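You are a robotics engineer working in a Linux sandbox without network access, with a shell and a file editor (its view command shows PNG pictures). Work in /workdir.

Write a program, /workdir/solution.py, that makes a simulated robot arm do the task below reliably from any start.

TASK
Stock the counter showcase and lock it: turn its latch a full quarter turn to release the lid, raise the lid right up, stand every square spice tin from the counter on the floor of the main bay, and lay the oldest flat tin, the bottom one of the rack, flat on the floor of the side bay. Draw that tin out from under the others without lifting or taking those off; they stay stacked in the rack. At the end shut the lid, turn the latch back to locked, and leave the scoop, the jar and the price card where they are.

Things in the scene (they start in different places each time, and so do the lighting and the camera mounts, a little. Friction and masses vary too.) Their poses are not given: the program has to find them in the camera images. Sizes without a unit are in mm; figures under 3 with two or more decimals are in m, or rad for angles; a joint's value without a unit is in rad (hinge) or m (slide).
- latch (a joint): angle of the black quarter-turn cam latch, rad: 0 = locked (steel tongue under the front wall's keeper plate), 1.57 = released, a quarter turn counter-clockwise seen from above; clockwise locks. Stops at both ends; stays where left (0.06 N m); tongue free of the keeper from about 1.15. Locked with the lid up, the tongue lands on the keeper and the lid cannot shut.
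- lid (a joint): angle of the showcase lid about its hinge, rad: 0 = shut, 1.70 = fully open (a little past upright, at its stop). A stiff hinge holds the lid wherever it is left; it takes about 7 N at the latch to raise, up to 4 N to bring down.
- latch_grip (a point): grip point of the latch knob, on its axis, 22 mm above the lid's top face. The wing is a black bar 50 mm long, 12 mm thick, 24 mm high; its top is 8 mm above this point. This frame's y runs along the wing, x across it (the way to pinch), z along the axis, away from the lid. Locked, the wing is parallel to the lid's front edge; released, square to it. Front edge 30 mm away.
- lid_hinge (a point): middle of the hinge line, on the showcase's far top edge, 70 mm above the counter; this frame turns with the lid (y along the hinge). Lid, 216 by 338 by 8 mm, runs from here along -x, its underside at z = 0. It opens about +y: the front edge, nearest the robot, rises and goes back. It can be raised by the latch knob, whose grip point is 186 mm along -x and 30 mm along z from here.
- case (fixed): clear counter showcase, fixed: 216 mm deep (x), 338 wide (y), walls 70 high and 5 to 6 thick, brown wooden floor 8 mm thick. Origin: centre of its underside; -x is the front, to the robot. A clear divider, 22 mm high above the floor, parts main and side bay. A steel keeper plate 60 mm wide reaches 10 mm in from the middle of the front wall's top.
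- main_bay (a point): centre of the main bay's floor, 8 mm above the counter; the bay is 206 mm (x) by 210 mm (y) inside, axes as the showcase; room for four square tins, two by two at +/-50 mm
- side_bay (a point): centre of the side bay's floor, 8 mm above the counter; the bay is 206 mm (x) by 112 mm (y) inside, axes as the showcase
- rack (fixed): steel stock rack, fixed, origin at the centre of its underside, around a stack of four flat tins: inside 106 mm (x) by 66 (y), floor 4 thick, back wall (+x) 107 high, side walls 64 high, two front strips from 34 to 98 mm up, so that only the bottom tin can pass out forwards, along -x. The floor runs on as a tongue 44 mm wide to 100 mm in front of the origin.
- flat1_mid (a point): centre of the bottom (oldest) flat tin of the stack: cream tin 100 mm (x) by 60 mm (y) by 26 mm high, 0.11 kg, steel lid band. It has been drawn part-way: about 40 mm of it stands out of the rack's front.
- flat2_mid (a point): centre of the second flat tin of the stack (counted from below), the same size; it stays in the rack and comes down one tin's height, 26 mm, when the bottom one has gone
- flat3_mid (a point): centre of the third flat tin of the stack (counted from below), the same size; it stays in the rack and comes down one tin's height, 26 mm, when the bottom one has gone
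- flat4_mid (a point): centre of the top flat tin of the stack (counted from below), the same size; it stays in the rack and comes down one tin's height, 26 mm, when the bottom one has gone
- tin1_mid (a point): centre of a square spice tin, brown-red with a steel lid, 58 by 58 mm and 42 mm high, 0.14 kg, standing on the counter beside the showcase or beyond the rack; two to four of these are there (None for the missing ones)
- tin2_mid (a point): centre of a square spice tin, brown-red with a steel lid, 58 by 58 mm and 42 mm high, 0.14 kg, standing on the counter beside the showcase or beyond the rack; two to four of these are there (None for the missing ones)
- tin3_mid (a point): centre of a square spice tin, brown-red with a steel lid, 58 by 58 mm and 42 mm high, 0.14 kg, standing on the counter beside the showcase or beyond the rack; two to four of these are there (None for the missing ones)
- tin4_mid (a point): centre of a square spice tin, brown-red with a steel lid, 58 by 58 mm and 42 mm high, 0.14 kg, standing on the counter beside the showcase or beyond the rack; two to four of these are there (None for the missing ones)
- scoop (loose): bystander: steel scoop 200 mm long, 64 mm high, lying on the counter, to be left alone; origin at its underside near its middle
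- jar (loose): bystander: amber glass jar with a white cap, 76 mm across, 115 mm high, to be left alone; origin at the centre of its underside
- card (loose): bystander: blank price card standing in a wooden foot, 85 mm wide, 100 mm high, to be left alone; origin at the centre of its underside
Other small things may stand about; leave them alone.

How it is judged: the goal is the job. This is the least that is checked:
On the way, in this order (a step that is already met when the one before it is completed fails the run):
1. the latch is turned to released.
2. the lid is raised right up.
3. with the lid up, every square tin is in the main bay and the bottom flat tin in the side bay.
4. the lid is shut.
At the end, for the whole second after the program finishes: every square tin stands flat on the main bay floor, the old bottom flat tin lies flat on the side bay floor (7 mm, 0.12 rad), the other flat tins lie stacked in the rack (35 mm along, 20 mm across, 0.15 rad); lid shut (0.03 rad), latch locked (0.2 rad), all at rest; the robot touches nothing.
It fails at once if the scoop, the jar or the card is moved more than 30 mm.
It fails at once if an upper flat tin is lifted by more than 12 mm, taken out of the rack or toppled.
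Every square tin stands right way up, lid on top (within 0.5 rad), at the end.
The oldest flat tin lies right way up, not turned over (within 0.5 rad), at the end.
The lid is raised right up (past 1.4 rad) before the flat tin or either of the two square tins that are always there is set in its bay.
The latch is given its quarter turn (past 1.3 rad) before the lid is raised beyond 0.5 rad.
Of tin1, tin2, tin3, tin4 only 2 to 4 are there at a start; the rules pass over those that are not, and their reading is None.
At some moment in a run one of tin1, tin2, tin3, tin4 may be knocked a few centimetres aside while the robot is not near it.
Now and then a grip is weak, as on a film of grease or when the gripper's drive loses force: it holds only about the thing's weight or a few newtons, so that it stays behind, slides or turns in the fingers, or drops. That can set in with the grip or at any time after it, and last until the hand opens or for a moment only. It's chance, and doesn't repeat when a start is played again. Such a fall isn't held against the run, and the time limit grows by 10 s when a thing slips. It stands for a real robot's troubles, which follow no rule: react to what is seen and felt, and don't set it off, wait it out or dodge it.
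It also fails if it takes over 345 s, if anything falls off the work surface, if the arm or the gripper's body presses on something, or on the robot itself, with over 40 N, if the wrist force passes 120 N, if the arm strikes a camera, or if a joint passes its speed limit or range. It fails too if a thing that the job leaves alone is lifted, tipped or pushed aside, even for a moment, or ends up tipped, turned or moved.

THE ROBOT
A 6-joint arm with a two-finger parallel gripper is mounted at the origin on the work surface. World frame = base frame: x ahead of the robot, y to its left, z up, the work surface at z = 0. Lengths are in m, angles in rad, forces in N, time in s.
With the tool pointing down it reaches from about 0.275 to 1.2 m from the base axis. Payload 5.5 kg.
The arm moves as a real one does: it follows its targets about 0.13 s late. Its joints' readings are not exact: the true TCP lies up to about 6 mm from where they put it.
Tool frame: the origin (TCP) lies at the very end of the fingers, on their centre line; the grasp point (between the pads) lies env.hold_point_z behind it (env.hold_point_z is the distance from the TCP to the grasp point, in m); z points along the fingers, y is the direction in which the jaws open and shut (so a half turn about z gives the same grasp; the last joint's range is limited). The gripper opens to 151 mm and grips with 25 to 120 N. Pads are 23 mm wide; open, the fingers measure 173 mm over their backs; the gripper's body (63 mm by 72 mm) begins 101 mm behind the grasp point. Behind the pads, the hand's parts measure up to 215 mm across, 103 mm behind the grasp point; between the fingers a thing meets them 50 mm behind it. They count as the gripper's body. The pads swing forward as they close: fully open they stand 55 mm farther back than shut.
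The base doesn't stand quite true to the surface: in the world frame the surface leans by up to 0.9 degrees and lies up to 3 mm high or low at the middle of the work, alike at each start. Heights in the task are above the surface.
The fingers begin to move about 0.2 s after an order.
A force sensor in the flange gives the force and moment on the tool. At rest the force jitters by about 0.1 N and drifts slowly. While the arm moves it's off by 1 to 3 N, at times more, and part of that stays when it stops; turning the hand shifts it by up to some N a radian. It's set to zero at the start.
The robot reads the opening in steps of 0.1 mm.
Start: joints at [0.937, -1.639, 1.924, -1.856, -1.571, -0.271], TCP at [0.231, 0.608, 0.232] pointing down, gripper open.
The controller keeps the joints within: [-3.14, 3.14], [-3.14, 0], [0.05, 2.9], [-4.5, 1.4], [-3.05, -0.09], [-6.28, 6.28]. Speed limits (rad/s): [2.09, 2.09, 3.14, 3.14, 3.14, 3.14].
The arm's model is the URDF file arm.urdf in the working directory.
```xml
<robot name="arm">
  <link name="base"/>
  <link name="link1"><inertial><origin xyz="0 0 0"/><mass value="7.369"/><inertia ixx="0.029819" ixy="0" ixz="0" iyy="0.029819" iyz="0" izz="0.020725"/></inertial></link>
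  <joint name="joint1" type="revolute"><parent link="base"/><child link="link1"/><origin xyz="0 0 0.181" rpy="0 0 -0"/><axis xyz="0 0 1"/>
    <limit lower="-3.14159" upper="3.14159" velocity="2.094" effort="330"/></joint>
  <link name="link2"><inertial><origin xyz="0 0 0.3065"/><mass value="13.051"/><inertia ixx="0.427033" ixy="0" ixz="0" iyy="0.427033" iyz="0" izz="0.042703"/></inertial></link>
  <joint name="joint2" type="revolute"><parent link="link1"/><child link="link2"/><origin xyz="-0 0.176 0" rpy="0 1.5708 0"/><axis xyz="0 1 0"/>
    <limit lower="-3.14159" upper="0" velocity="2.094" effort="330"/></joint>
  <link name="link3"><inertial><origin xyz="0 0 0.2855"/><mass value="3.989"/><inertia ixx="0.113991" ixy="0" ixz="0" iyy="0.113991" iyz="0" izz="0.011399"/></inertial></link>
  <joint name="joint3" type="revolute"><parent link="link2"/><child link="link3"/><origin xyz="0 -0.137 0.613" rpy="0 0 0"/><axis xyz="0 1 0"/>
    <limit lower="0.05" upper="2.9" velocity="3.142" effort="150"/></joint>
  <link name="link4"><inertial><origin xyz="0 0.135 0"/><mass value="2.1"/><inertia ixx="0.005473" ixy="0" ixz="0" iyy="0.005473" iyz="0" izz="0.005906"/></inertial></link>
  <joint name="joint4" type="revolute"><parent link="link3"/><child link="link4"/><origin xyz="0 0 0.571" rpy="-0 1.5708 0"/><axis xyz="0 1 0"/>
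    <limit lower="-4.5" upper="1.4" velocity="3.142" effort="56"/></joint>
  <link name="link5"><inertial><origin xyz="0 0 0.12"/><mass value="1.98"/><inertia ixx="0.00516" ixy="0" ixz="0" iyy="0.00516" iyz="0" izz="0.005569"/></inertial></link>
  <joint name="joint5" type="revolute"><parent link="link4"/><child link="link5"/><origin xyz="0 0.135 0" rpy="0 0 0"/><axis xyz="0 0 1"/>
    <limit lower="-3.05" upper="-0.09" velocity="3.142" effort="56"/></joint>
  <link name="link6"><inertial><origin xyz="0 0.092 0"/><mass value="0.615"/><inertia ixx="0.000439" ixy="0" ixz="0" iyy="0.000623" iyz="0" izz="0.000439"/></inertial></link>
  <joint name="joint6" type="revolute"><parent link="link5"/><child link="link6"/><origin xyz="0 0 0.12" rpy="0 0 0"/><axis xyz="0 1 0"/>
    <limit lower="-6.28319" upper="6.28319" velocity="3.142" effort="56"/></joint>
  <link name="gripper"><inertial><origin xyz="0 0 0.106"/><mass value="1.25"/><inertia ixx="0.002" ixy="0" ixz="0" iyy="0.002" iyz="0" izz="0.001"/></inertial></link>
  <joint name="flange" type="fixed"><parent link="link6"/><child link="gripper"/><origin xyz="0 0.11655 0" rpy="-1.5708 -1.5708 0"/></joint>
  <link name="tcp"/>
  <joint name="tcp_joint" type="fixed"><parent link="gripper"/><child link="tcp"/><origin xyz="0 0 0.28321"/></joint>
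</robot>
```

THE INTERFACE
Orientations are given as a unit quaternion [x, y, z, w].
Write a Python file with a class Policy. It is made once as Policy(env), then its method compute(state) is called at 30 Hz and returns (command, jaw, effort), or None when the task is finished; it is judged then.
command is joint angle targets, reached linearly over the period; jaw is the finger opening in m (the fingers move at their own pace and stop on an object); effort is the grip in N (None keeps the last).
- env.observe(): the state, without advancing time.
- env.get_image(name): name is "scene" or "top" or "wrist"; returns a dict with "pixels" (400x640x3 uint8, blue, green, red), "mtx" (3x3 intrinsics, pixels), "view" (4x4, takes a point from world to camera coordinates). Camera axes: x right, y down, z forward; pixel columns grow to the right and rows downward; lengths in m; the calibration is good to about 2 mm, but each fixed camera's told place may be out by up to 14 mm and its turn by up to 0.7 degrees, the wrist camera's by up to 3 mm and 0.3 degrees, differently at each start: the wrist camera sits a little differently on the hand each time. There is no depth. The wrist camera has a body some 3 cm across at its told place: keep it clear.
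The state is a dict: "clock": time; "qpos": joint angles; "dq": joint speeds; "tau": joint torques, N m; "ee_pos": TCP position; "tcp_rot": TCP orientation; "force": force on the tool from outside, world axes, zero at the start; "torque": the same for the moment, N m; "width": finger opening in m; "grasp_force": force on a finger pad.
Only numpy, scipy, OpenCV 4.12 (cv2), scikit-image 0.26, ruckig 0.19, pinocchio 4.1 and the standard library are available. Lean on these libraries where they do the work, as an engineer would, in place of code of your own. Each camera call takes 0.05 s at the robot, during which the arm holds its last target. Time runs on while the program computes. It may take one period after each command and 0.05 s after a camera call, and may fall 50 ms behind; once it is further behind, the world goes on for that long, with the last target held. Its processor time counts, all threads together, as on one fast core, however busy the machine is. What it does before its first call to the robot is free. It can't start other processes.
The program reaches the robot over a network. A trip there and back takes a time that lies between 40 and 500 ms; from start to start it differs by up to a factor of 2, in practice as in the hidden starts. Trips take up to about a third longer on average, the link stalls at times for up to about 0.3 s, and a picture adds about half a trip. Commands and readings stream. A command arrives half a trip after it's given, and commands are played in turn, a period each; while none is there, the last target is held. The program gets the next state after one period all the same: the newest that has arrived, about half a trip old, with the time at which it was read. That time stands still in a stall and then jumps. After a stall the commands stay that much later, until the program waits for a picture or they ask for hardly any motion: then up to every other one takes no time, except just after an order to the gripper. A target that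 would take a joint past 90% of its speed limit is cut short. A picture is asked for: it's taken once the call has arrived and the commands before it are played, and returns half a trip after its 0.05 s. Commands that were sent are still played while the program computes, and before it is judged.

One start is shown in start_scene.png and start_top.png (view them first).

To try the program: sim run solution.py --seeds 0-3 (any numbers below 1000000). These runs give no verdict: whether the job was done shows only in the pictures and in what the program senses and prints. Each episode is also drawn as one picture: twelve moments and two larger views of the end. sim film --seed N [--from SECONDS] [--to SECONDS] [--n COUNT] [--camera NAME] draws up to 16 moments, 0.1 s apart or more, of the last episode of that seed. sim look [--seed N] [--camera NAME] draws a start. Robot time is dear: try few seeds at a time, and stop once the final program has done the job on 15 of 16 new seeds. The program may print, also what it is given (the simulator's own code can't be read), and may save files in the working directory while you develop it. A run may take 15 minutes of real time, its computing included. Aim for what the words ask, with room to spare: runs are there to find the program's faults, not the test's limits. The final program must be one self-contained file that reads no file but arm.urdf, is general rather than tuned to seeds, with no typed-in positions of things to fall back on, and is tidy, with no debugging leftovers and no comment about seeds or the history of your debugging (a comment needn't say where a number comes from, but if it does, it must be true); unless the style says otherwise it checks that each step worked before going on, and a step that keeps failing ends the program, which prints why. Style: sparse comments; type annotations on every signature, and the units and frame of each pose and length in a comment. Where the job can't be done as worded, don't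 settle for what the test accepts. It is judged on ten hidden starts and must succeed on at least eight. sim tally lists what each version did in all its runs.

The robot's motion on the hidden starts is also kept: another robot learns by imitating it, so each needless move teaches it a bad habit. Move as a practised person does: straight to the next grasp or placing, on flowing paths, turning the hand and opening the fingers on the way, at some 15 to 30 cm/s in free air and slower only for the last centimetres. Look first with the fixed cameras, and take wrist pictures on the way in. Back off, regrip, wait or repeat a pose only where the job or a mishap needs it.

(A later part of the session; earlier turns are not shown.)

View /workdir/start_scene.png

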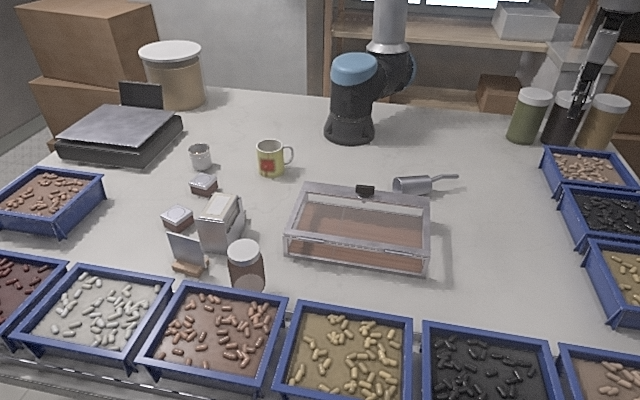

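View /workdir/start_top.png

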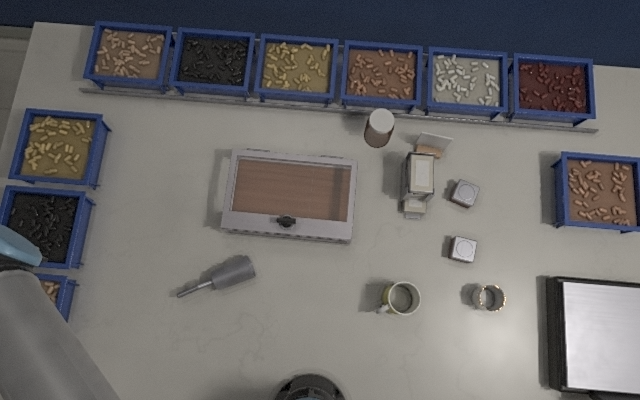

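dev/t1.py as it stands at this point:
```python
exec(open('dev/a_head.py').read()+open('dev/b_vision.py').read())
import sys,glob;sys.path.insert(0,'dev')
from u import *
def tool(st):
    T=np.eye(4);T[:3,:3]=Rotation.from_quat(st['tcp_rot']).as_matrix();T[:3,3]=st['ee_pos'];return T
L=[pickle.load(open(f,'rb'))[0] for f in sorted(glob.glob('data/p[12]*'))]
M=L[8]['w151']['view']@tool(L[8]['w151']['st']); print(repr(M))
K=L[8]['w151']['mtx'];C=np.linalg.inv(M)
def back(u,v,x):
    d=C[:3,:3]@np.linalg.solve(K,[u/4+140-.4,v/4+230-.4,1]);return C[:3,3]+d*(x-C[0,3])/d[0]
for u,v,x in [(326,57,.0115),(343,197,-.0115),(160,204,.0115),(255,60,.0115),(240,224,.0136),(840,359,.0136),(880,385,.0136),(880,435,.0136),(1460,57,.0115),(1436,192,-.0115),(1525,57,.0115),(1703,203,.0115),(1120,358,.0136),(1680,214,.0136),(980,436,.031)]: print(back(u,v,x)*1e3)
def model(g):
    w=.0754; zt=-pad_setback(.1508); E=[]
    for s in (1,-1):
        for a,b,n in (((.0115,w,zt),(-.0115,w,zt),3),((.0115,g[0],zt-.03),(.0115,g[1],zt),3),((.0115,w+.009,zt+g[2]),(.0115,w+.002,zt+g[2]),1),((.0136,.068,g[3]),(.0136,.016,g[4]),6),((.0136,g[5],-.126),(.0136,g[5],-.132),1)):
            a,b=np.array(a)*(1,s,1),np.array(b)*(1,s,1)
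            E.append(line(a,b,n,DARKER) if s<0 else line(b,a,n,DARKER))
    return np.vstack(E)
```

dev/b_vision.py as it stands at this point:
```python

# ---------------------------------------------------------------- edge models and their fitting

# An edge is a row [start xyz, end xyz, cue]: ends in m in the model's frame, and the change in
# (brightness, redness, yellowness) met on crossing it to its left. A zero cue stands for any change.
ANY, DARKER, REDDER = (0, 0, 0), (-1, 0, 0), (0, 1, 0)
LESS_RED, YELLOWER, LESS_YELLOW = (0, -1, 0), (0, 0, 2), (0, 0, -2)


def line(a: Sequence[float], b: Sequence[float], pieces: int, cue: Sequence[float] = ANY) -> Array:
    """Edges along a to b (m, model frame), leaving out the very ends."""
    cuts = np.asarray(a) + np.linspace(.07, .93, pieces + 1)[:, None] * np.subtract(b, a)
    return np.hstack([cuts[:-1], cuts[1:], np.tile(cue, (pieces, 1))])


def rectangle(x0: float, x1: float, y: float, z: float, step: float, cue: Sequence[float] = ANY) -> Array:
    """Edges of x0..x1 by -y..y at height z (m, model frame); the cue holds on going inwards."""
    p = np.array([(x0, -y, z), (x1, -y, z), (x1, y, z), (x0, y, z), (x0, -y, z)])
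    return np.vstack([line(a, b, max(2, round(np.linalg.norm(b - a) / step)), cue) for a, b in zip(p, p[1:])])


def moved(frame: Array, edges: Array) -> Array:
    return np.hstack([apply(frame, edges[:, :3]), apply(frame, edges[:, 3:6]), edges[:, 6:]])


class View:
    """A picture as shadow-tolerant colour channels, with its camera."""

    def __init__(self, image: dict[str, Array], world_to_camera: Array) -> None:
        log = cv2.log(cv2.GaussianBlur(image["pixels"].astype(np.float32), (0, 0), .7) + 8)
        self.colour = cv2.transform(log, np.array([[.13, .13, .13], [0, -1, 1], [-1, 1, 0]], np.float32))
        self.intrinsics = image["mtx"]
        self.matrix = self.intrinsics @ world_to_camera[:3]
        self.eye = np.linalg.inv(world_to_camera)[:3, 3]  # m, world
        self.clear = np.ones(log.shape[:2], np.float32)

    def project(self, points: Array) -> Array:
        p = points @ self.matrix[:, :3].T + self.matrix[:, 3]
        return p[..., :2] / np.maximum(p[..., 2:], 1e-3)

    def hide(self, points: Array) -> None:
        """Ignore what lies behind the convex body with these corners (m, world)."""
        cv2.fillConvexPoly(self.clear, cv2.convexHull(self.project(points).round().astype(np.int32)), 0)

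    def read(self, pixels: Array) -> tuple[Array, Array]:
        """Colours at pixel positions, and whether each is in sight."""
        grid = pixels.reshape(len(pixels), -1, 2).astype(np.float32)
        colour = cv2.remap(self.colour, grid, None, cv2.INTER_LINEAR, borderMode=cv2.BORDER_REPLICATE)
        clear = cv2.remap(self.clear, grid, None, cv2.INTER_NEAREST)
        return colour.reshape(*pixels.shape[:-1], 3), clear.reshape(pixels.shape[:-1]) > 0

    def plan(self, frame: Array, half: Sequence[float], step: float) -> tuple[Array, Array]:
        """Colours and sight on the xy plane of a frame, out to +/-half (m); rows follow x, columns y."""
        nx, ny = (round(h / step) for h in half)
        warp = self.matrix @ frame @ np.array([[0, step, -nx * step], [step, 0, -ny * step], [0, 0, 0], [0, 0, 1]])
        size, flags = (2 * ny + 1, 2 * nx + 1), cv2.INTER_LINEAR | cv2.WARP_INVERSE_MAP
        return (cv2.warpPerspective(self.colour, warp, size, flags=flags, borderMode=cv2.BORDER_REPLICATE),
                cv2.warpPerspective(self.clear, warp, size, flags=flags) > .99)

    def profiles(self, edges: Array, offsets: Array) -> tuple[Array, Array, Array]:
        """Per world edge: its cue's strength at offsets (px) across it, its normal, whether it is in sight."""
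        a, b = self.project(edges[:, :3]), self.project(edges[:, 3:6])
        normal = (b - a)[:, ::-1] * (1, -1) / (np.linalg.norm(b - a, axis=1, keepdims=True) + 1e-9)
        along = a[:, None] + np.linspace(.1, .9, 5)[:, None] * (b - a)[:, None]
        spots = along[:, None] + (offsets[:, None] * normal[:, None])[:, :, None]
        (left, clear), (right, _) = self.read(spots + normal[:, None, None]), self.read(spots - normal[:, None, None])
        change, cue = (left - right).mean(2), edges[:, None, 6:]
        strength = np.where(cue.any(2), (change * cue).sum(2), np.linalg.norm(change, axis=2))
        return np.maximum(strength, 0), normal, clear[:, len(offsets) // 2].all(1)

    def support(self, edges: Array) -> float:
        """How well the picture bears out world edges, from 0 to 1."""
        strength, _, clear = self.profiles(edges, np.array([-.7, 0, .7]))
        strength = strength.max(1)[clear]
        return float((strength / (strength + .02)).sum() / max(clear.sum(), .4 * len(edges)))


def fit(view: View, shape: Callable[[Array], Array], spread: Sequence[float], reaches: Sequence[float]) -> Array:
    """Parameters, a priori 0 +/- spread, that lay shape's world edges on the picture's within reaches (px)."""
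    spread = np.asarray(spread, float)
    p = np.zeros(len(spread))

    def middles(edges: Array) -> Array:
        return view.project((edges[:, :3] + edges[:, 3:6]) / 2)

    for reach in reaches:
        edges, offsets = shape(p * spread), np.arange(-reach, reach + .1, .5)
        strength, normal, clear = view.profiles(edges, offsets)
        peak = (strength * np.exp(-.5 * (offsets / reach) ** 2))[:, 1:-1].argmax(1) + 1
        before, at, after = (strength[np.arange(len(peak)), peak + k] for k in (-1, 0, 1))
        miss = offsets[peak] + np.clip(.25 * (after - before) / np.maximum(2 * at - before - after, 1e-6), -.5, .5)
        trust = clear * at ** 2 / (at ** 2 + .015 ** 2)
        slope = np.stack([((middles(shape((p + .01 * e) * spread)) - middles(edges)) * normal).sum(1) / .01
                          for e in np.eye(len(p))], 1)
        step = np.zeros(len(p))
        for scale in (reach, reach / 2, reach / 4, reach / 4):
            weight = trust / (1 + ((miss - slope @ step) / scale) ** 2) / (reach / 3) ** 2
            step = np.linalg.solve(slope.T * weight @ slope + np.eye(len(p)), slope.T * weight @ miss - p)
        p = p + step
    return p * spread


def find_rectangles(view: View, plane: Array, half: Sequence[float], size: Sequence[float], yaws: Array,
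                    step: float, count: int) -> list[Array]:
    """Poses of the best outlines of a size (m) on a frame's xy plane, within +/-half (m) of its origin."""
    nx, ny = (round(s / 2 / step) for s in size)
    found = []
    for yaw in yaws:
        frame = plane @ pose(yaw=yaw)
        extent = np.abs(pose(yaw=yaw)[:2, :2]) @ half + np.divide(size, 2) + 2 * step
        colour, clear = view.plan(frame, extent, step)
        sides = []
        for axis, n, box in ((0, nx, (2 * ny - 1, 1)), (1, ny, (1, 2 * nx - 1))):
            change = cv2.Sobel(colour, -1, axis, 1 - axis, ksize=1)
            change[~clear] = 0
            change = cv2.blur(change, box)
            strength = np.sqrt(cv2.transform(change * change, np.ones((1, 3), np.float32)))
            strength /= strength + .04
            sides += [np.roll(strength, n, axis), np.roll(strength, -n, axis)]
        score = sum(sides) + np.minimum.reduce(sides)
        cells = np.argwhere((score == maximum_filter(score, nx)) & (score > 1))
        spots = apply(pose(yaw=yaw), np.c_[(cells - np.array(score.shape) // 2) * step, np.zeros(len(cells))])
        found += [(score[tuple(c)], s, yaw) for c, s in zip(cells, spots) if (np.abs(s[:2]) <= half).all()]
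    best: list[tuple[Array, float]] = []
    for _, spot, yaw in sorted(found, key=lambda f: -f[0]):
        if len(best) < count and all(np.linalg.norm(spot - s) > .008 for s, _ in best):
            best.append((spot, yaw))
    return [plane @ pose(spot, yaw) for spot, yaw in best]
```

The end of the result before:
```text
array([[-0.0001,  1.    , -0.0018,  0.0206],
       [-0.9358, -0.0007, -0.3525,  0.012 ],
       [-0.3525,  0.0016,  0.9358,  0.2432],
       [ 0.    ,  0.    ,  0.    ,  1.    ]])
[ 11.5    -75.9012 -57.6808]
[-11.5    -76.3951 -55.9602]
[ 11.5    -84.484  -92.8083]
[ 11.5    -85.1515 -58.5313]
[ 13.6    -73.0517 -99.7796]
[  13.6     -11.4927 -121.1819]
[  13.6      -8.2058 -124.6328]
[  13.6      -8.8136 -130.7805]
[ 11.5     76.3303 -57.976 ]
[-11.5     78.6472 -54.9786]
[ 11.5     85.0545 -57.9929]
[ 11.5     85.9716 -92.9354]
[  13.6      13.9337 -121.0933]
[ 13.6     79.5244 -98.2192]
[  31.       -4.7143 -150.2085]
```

```bash
cd /workdir; sed -i '/^for u,v,x/d' dev/t1.py; cat >> dev/t1.py <<'E'
def draw(im,view,edges,s=3,col=(0,255,0),out=None):
    o=cv2.resize(im['pixels'],None,fx=s,fy=s,interpolation=cv2.INTER_CUBIC) if out is None else out
    for a,b in zip(view.project(edges[:,:3]),view.project(edges[:,3:6])):
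        cv2.line(o,tuple((((a+.5)*s-.5)*8).astype(int)),tuple((((b+.5)*s-.5)*8).astype(int)),col,1,cv2.LINE_AA,3)
    return o
g=np.array([.0852,.0852,0,-.0985,-.1185,.0105])
cam=lambda p: C@nudge(p)@M
for it in range(4):
    P=[];G=[]
    for d in L:
        v=View(d['w151'],M)
        p=fit(v,lambda p:moved(cam(p),model(g+p[6:])),[.002]*3+[.003]*3+[.0005]*6,[12,6,3,2,2]);P.append(p)
    P=np.array(P); g=g+P[:,6:].mean(0); print(g*1e3,P.mean(0)[:6]*1e3,P.std(0)*1e3)
print(P[:,:6]*1e3)
print([ (apply(cam(p),[0,0,-.0])*1e3).round(1) for p in P])
cv2.imwrite('m.png',np.vstack([draw(L[i]['w151'],v,moved(cam(P[i]),model(g)))[650:1100] for i in (0,4,6,9)]))
E
python3 dev/t1.py
```

View /workdir/m.png

```text
array([[-0.0001,  1.    , -0.0018,  0.0206],
       [-0.9358, -0.0007, -0.3525,  0.012 ],
       [-0.3525,  0.0016,  0.9358,  0.2432],
       [ 0.    ,  0.    ,  0.    ,  1.    ]])
[  85.069    85.0308    0.0091  -98.5655 -118.4163   10.4024] [ 0.4072  3.586   1.7329  0.6659  0.0581 -1.3914] [1.2791 1.7541 1.7759 1.6459 0.7906 0.7409 0.1167 0.1405 0.062  0.0735 0.114  0.1914]
[  84.9525   84.8841    0.0112  -98.6377 -118.3337   10.3397] [ 0.2925  3.4769  1.3901  0.7245  0.0149 -1.3769] [1.3265 1.7068 1.6744 1.7016 0.8218 0.7245 0.1053 0.1313 0.0567 0.0827 0.122  0.177 ]
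[  84.8224   84.7318    0.0225  -98.7154 -118.2522   10.3073] [ 0.3521  3.4975  1.4588  0.7489  0.0454 -1.3658] [1.2187 1.6988 1.8269 1.6601 0.7404 0.7292 0.122  0.1403 0.0791 0.0812 0.1345 0.1684]
[  84.6896   84.5819    0.0364  -98.7916 -118.1794   10.2895] [ 0.3787  3.5484  1.4066  0.7576  0.0529 -1.3722] [1.1222 1.5474 1.7293 1.7098 0.7537 0.6226 0.1183 0.1334 0.0729 0.0854 0.1327 0.1674]
[[-0.3204  4.3572  0.6586 -0.2628 -0.8312 -1.7679]
 [-0.9579  1.5252 -1.0947  0.3334  0.1804 -0.442 ]
 [ 1.7384  5.7209 -1.0497  5.4287  0.9416 -2.2788]
 [ 1.4411  3.8071 -0.7207 -0.8081  0.3599 -1.5314]
 [-1.3745  2.9309  1.3687  0.6158 -1.0558 -1.2395]
 [ 1.6275  3.4779  1.866   0.4068  0.4078 -1.1889]
 [ 0.3072  4.0473  4.0802  1.008  -0.8091 -1.5747]
 [ 0.1584  4.906   3.5764  1.8556 -0.0839 -1.6984]
 [ 1.473   4.7409  3.1735 -1.2183  1.3178 -1.2045]
 [ 0.4273 -0.6203 -0.4015  0.2677  0.541   0.222 ]
 [ 1.2854  3.8347  1.6127 -1.1426  0.5361 -1.6008]
 [-1.6789  4.0062  2.371   2.5872 -1.146  -1.6268]
 [ 0.7965  3.3947  2.8449  0.7776  0.3293 -1.9064]]
[array([-4.7, -0.5, -1.1]), array([-1.1, -0.9, -1.6]), array([-5.6,  1.9, -3.3]), array([-3.6,  1.5, -2.2]), array([-3.5, -1.6,  0.1]), array([-4.2,  1.7,  0.4]), array([-5.6,  0.1,  2.2]), array([-6.3,  0.1,  1.4]), array([-5.8,  1.8,  1.2]), array([ 0.8,  0.6, -0.1]), array([-4.5,  1.4, -0. ]), array([-5. , -2. ,  0.7]), array([-4.6,  0.9,  1.3])]
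```

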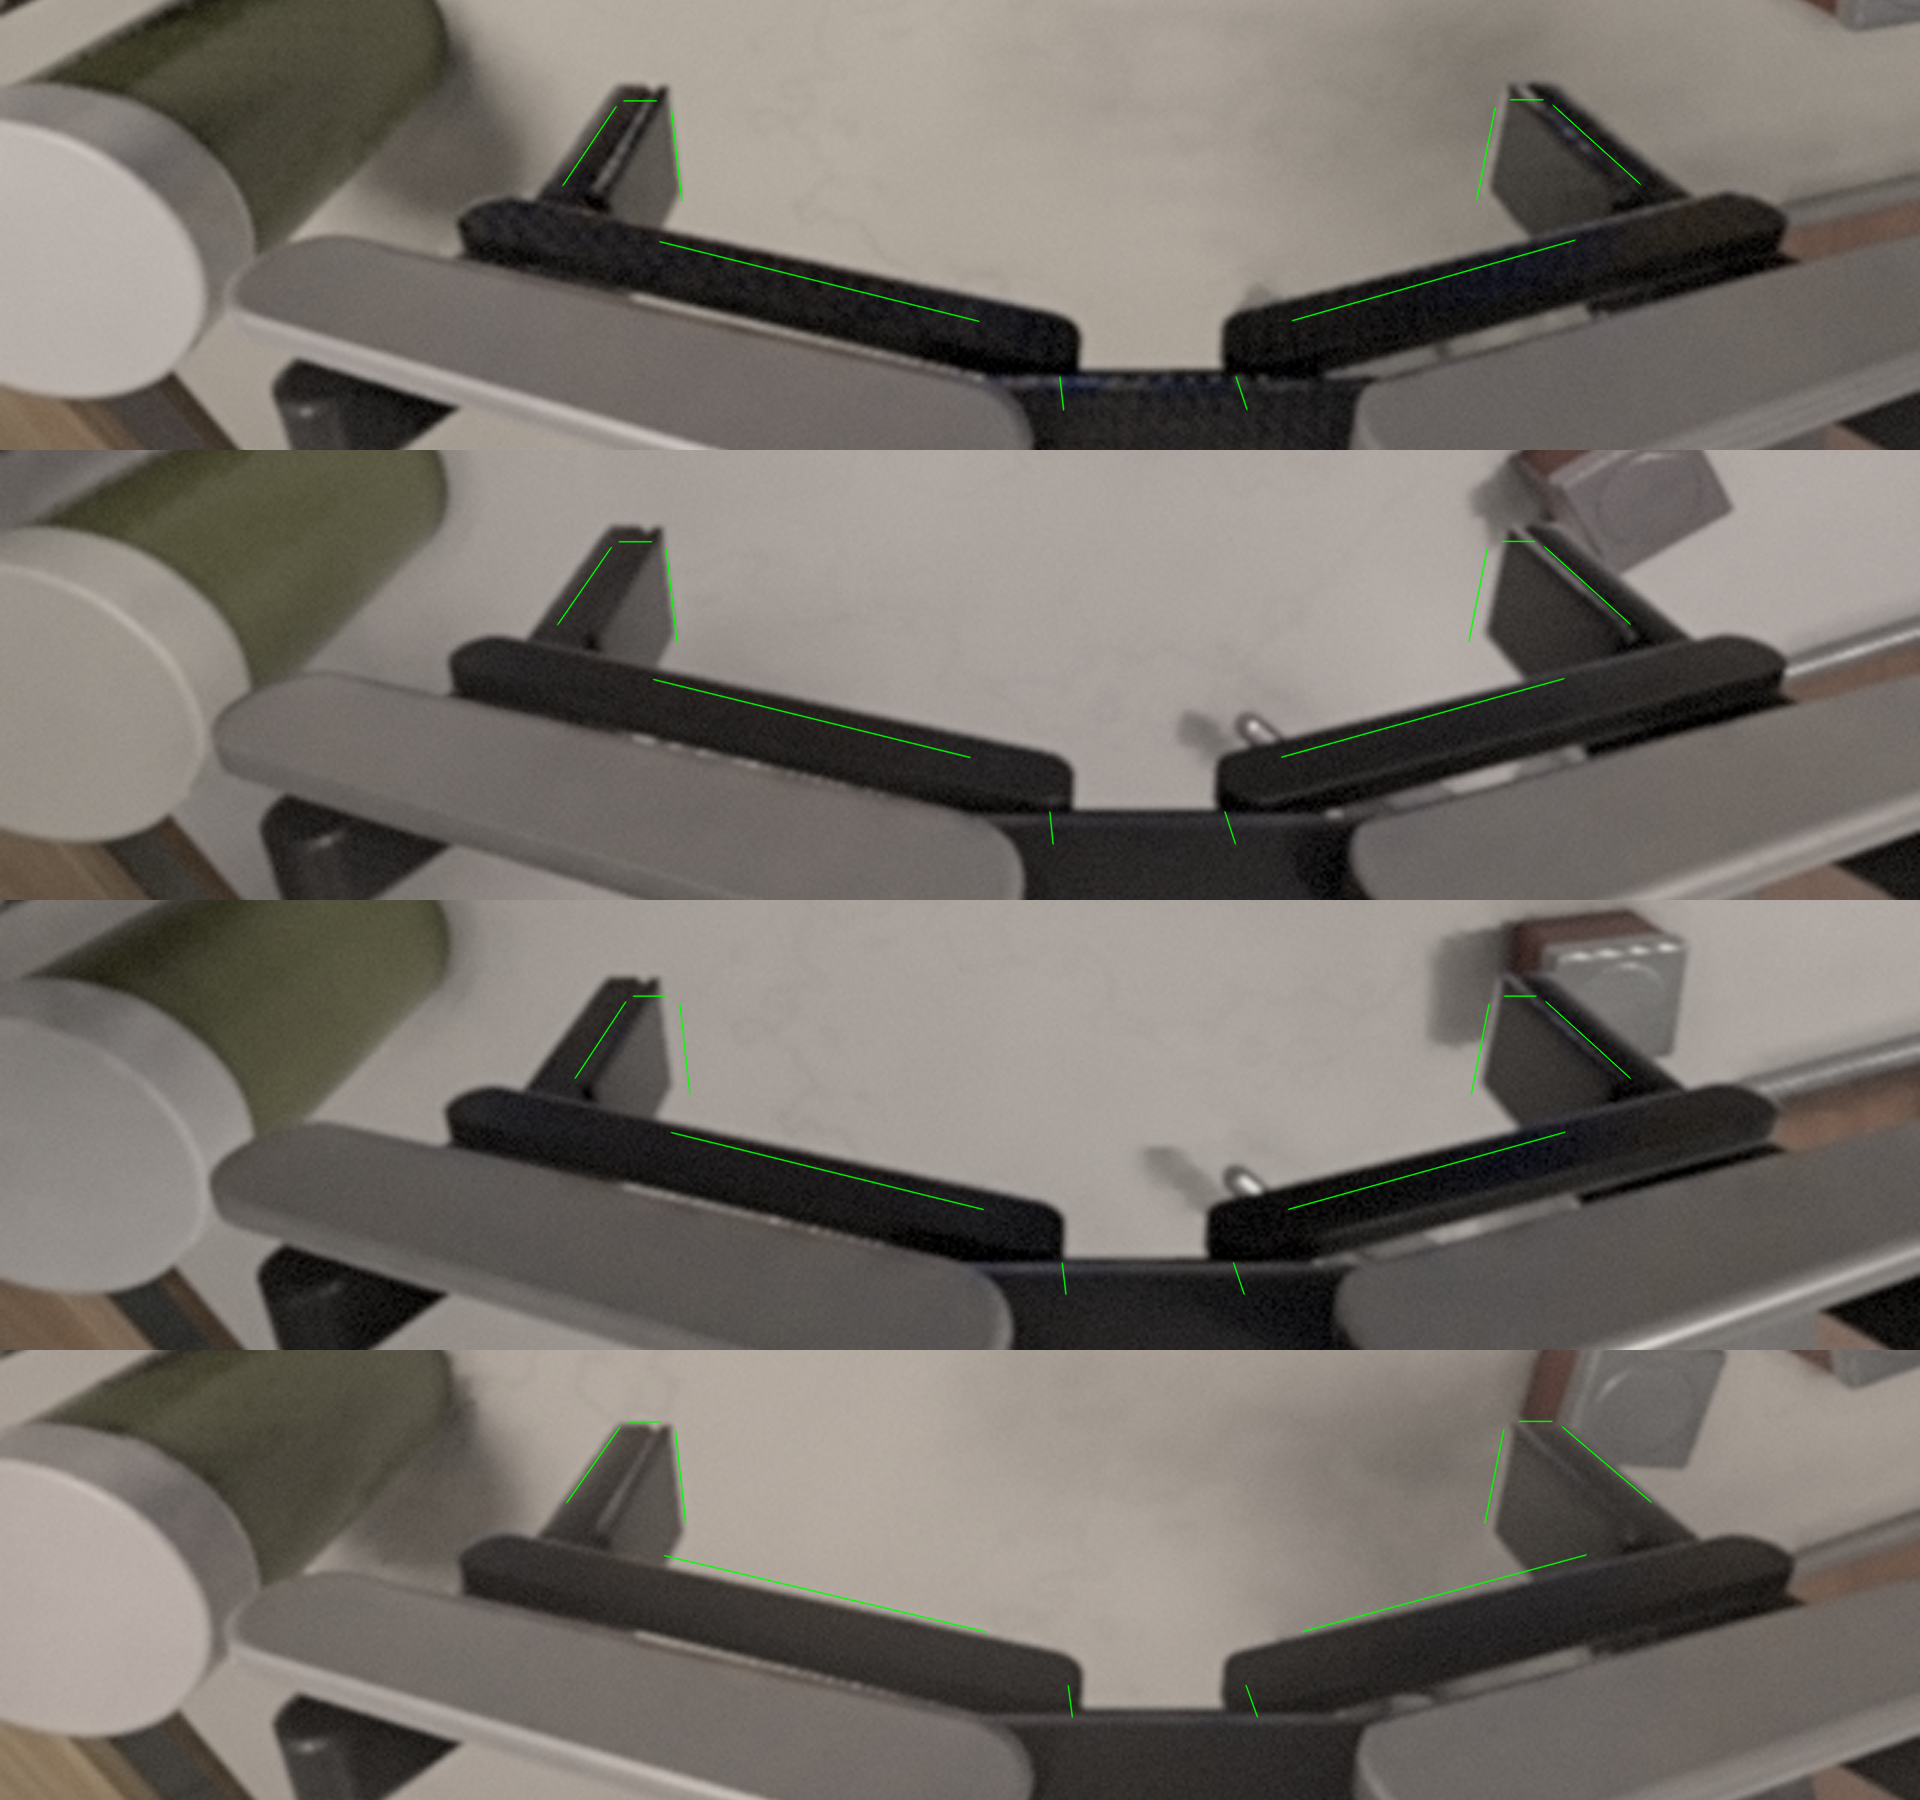

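```bash
cd /workdir; sed -i 's/if s<0 else/if s>0 else/; s/g=np.array(\[.0852.*/g=np.array([.0852,.0852,-.002,-.1018,-.120,.011])/; s/(.0115,w,zt),(-.0115,w,zt),3/(.0115,w+g[6],zt+g[2]),(-.0115,w+g[6],zt+g[2]),3/; s/-.120,.011\]/-.120,.011,0]/; s/\[.0005\]\*6/[.001]*7/; s/(.0136,g\[5\],-.126),(.0136,g\[5\],-.132)/(.0136,g[5],-.124),(.0136,g[5],-.130)/' dev/t1.py; python3 dev/t1.py
```

View /workdir/m.png

```text
array([[-0.0001,  1.    , -0.0018,  0.0206],
       [-0.9358, -0.0007, -0.3525,  0.012 ],
       [-0.3525,  0.0016,  0.9358,  0.2432],
       [ 0.    ,  0.    ,  0.    ,  1.    ]])
[  85.0504   84.8721   -2.3961 -101.9633 -119.1963    9.0947    0.7284] [-0.7328 -0.045   1.0202  1.3497  0.3953 -0.1455] [1.0407 1.1315 0.8984 2.1806 0.9005 0.4581 0.2822 0.1783 0.1227 0.1085 0.1533 0.3004 0.2521]
[  85.0132   84.6953   -2.4248 -101.9009 -119.0067    8.6785    0.7091] [-1.1947  0.0682  0.9756  1.675   2.1747  0.2958] [0.9913 1.1427 0.8905 2.5362 0.6601 0.4002 0.2771 0.2128 0.1316 0.1007 0.1549 0.1439 0.2519]
[  84.9611   84.5987   -2.4234 -101.817  -118.9119    8.5914    0.6333] [-1.2498  0.0706  0.7917  1.679   2.3219  0.348 ] [1.0094 1.1393 0.8885 2.5544 0.6228 0.4038 0.2748 0.2107 0.1484 0.0974 0.1566 0.122  0.2487]
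[  84.9165   84.514    -2.4091 -101.7524 -118.8454    8.5731    0.5803] [-1.2633  0.0634  0.6429  1.6993  2.3037  0.3609] [0.9998 1.1379 0.886  2.5577 0.6419 0.4    0.2729 0.2131 0.1408 0.0993 0.1541 0.1118 0.2464]
[[-0.2909  1.5976  1.262  -0.757   2.3005 -0.0286]
 [-0.89    1.2566  1.1929  4.2088  3.1688 -0.1301]
 [-1.2037 -1.6499  2.0706 -1.5345  2.0927  0.9386]
 [-3.1034  0.6215  0.2362 -1.8831  1.3703  0.2725]
 [-1.1007 -0.2751 -0.3648  1.7467  1.6361  0.2594]
 [-0.6739 -2.6123  1.3695  4.3802  2.9043  1.3595]
 [-2.0811 -0.0193  0.3325  1.6251  2.2536  0.3932]
 [-2.2297  0.5287  0.462   6.7573  2.7904  0.2444]
 [-0.3758  0.2599 -1.0318 -0.6664  2.6544  0.3637]
 [-0.1141 -0.3805 -0.1395  2.1802  3.4029  0.4635]
 [-3.0271  0.5951  1.6835 -0.3398  1.3066  0.2689]
 [-0.1132  1.3149  1.3985  2.1305  2.3298 -0.1805]
 [-1.2187 -0.4131 -0.1143  4.2426  1.737   0.4674]]
[array([-1.9,  0.3,  0.6]), array([-1.7, -0.2,  0.6]), array([ 1.1, -0.7,  2.6]), array([-0.6, -2.7,  0. ]), array([ 0.4, -0.7, -0.3]), array([ 2.2, -0. ,  2.2]), array([-0. , -1.6,  0.3]), array([-0.7, -1.6,  0.2]), array([ 0.2,  0.3, -1.1]), array([ 0.5,  0.7, -0. ]), array([-1.1, -2.7,  1.4]), array([-1.8,  0.4,  0.8]), array([ 0.5, -0.8,  0. ])]
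```

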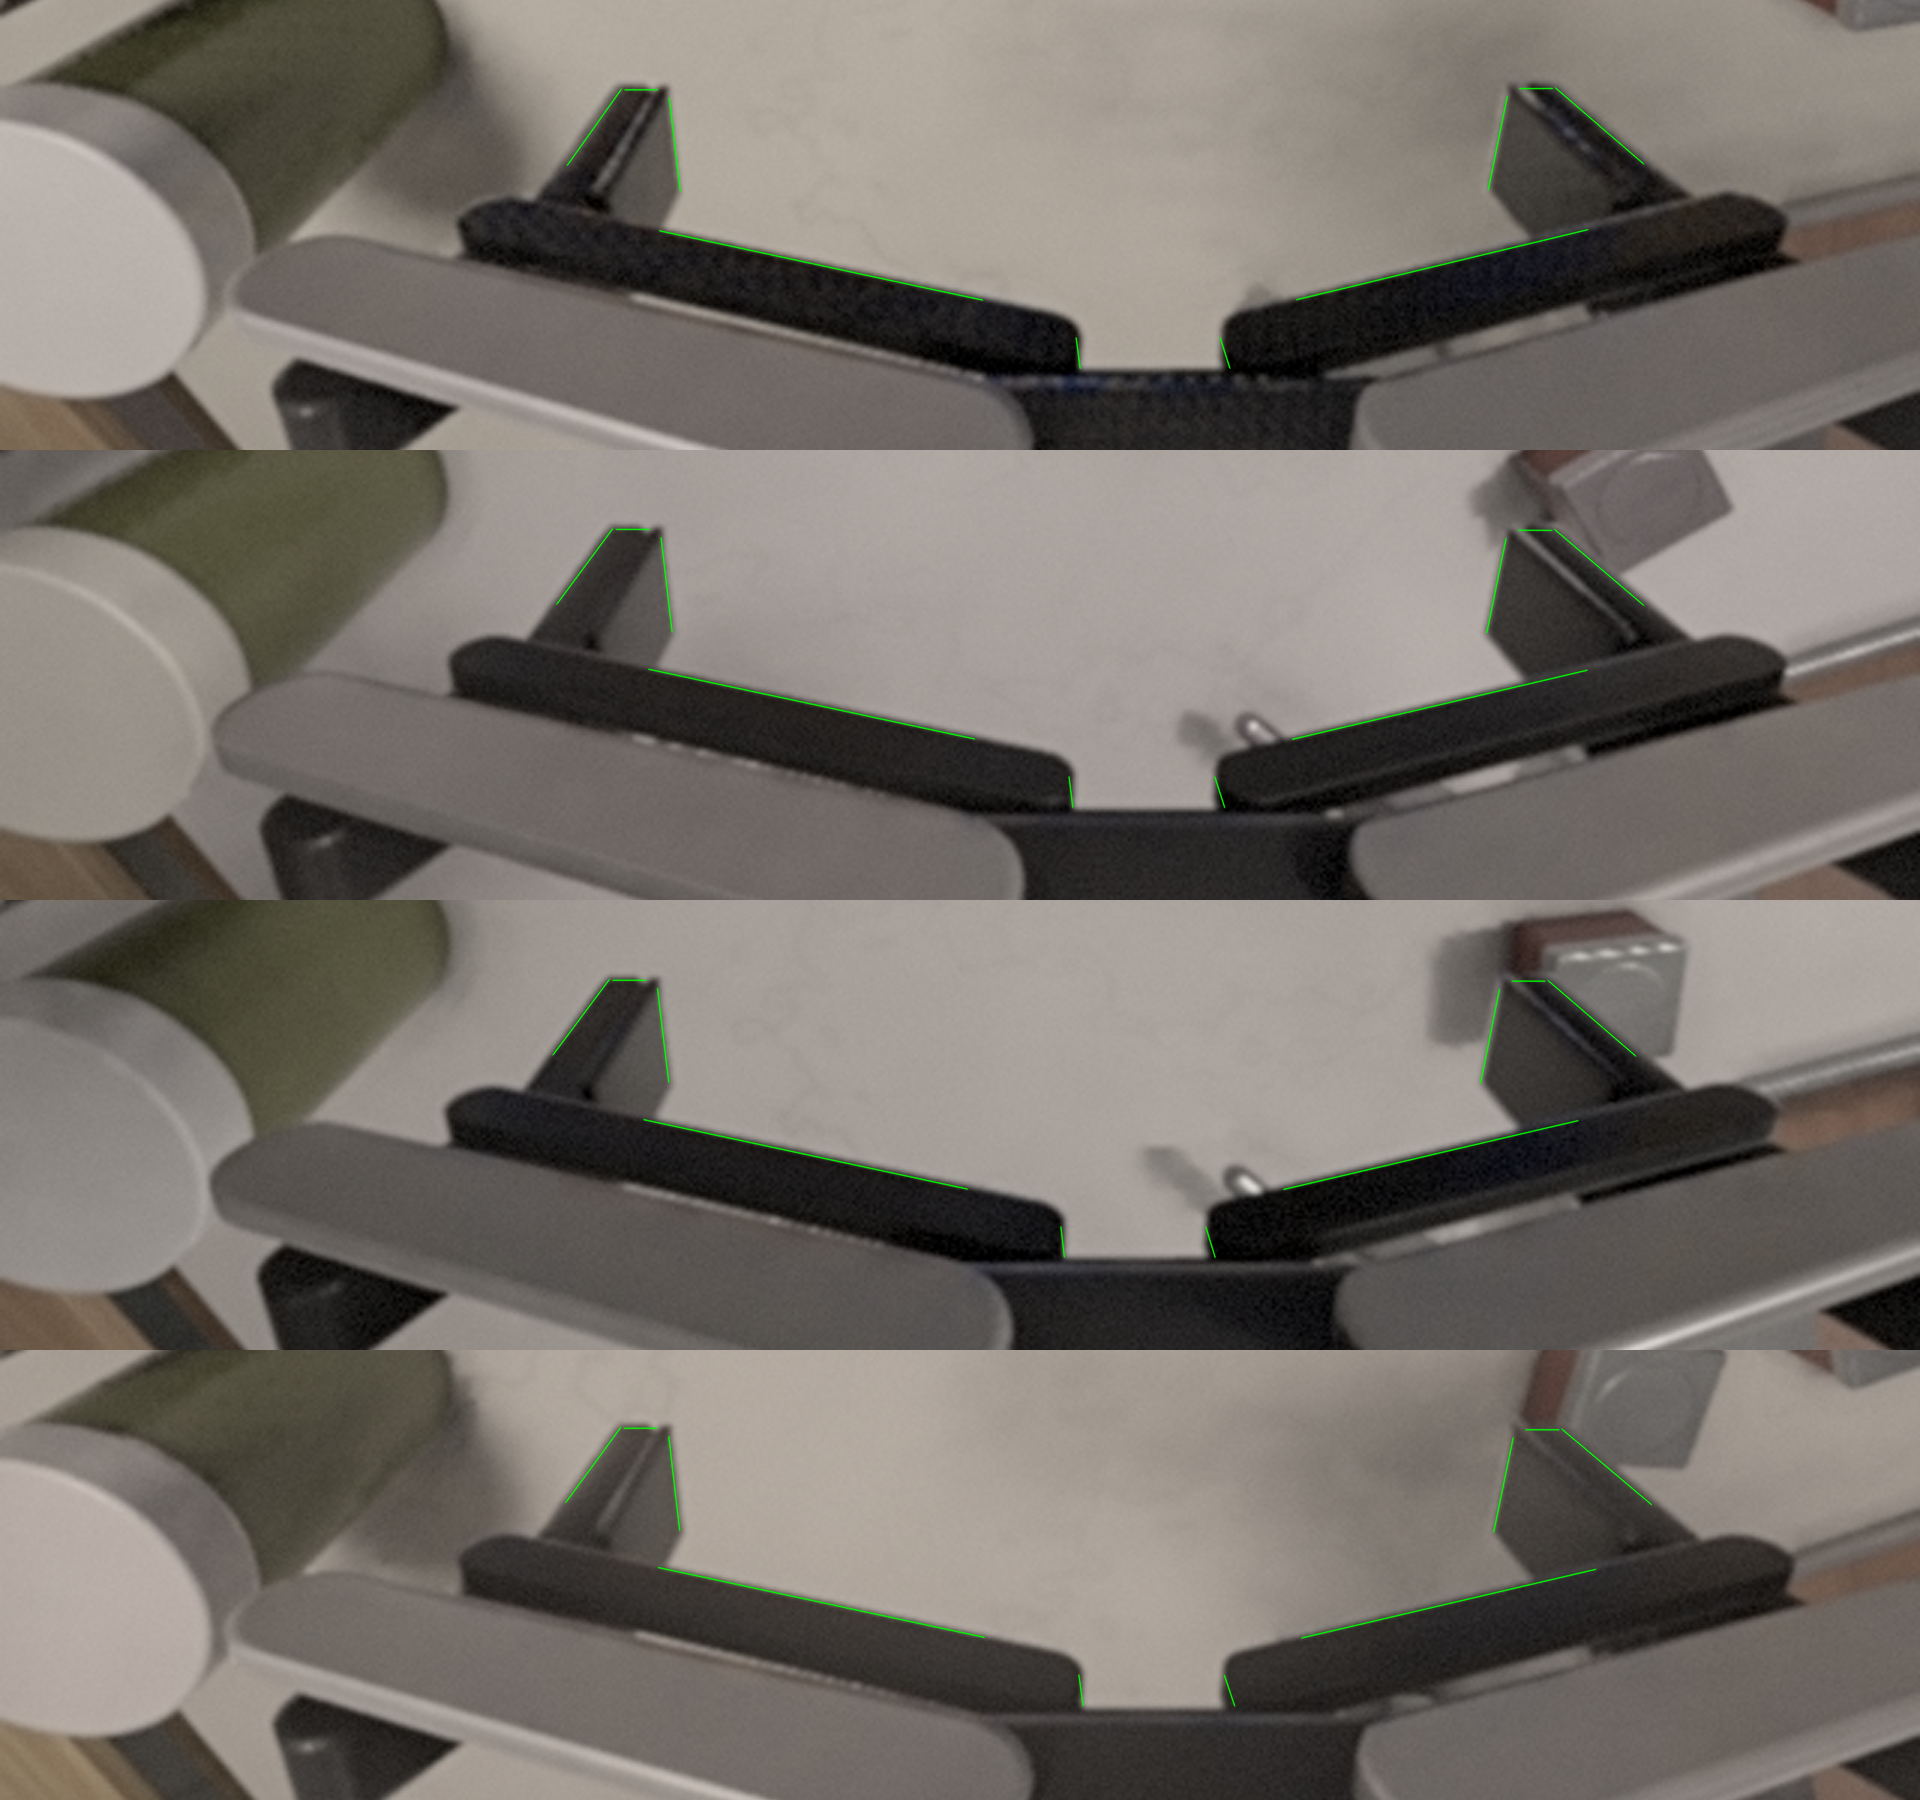

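```bash
cd /workdir; python3 - <<'E'
s=open('dev/b_vision.py').read()
a=s.index('        log = cv2.log(');b=s.index('        self.intrinsics')
s=s[:a]+'''        light = cv2.GaussianBlur(image["pixels"].astype(np.float32), (0, 0), .7) + 8
        self.colour = cv2.transform(cv2.log(light), np.array([[0, 0, 0], [0, -1, 1], [-1, 1, 0]], np.float32))
        self.colour[..., 0] = .45 * light[..., 1] / np.median(light[::8, ::8, 1])
'''+s[b:].replace('log.shape','light.shape')
open('dev/b_vision.py','w').write(s)
E
sed -i 's/range(4):/range(3):/' dev/t1.py; cat >> dev/t1.py <<'E'
ims=L[0];corr=cam(P[0])
def wv(k):
    T=tool(ims[k]['st']); return View(ims[k],ims[k]['view']@T@corr@np.linalg.inv(T))
c0=pose([.553,.102,0],-.09)
def lid(g):
    E=[rectangle(-.108,.108,.169,.078,.03),rectangle(-.062+g[0],.092+g[1],.153+g[2],.078,.03)]
    return np.vstack(E)
out=[]
for k in ('case','w0','knob','knob2'):
    v=wv(k)
    p=fit(v,lambda p:moved(c0@nudge(p),lid(p[6:])),[.005]*3+[.02,.005,.005]+[.002]*3,[8,5,3,2,2]);c=c0@nudge(p);print(k,c[:3,3],p*1e3)
    im=dict(ims[k]);im['view']=np.linalg.inv(np.r_[v.intrinsics,][:3,:3])@v.matrix@c;im['view']=np.vstack([im['view'],[0,0,0,1]])
    if k in('case','knob'):
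      for z in (.078,.008):
        o=ortho(im,z,-.13,.13,-.19,.19,.0004);o[::25,::5]=(0,255,255);o[::5,::25]=(0,255,255);o[325,::2]=o[::2,475]=(0,0,255);out.append(o[:650,:950])
cv2.imwrite('m.png',np.vstack([np.hstack(out[:2]),np.hstack(out[2:])]))
E
python3 dev/t1.py
```

View /workdir/m.png

```text
array([[-0.0001,  1.    , -0.0018,  0.0206],
       [-0.9358, -0.0007, -0.3525,  0.012 ],
       [-0.3525,  0.0016,  0.9358,  0.2432],
       [ 0.    ,  0.    ,  0.    ,  1.    ]])
[  85.2688   85.0531   -2.4407 -101.9908 -119.1428    8.8214    0.4817] [-0.7485 -0.3603  0.825   1.4305  0.3482 -0.0779] [1.0405 1.1269 0.9471 1.8702 0.7208 0.4319 0.1706 0.1435 0.0933 0.1072 0.1365 0.2778 0.1468]
[  85.275    84.9593   -2.4823 -101.9326 -118.9493    8.3938    0.4453] [-1.209  -0.2273  0.8107  1.6296  2.1943  0.4039] [0.997  1.1138 0.9676 2.0382 0.6659 0.4071 0.1806 0.1384 0.1172 0.1168 0.1535 0.1402 0.1551]
[  85.2506   84.9041   -2.4881 -101.8504 -118.848     8.3006    0.3862] [-1.254  -0.2062  0.6804  1.6722  2.3363  0.4481] [1.0049 1.1121 0.9659 2.0626 0.6485 0.4217 0.1895 0.1478 0.1262 0.1129 0.149  0.1003 0.1542]
[[-0.2684  1.0675  0.6465  1.4054  1.3161 -0.1908]
 [-0.8283  1.0902  1.3867  4.0713  3.0603 -0.0241]
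 [-1.1918 -1.8544  2.181  -1.4997  2.2585  1.0784]
 [-3.0972  0.4168  0.4643 -0.8457  1.629   0.3574]
 [-1.1377 -0.5052 -0.1881  1.6083  1.884   0.5223]
 [-0.613  -2.7702  1.6105  4.6564  2.9578  1.3675]
 [-2.0777 -0.2386  0.4771  1.3928  2.6835  0.4832]
 [-2.1689  0.1935  0.4721  5.2797  2.8563  0.4192]
 [-0.3553  0.0277 -0.8422 -0.5285  2.6391  0.327 ]
 [-0.0529 -0.4958  0.0554  2.2315  3.3516  0.4689]
 [-3.013   0.408   1.9366 -0.597   1.3135  0.1962]
 [-0.1252  1.0515  1.5641  2.1581  2.5378 -0.0027]
 [-1.3725 -1.0715 -0.9189  2.4059  1.8839  0.8223]]
[array([-1.3,  0. ,  0.2]), array([-1.6, -0.1,  0.8]), array([ 1.3, -0.6,  2.8]), array([-0.4, -2.7,  0.3]), array([ 0.6, -0.7,  0. ]), array([2.3, 0.1, 2.5]), array([ 0.2, -1.4,  0.5]), array([-0.3, -1.5,  0.3]), array([ 0.4,  0.3, -0.8]), array([0.5, 0.7, 0.2]), array([-1. , -2.7,  1.7]), array([-1.6,  0.5,  1. ]), array([ 1.5, -0.9, -0.5])]
case [0.5565 0.0988 0.0035] [ 3.799  -2.8977  3.5079  1.3739 -1.5139  2.4586  2.5236  0.0816  1.2549]
w0 [0.5572 0.0986 0.0036] [ 4.4918 -2.995   3.6094  4.7816 -1.0687  0.8369 -1.4188 -0.1265  0.7952]
knob [ 0.5569  0.1008 -0.0004] [ 3.979  -0.8602 -0.3668 -6.6989  0.2071  1.3609  3.2738  1.7975 -0.2811]
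knob2 [0.5566 0.1017 0.0015] [ 3.5631  0.056   1.4878  1.3442 -0.5814 -0.1832  2.4393  2.698  -1.3236]
```

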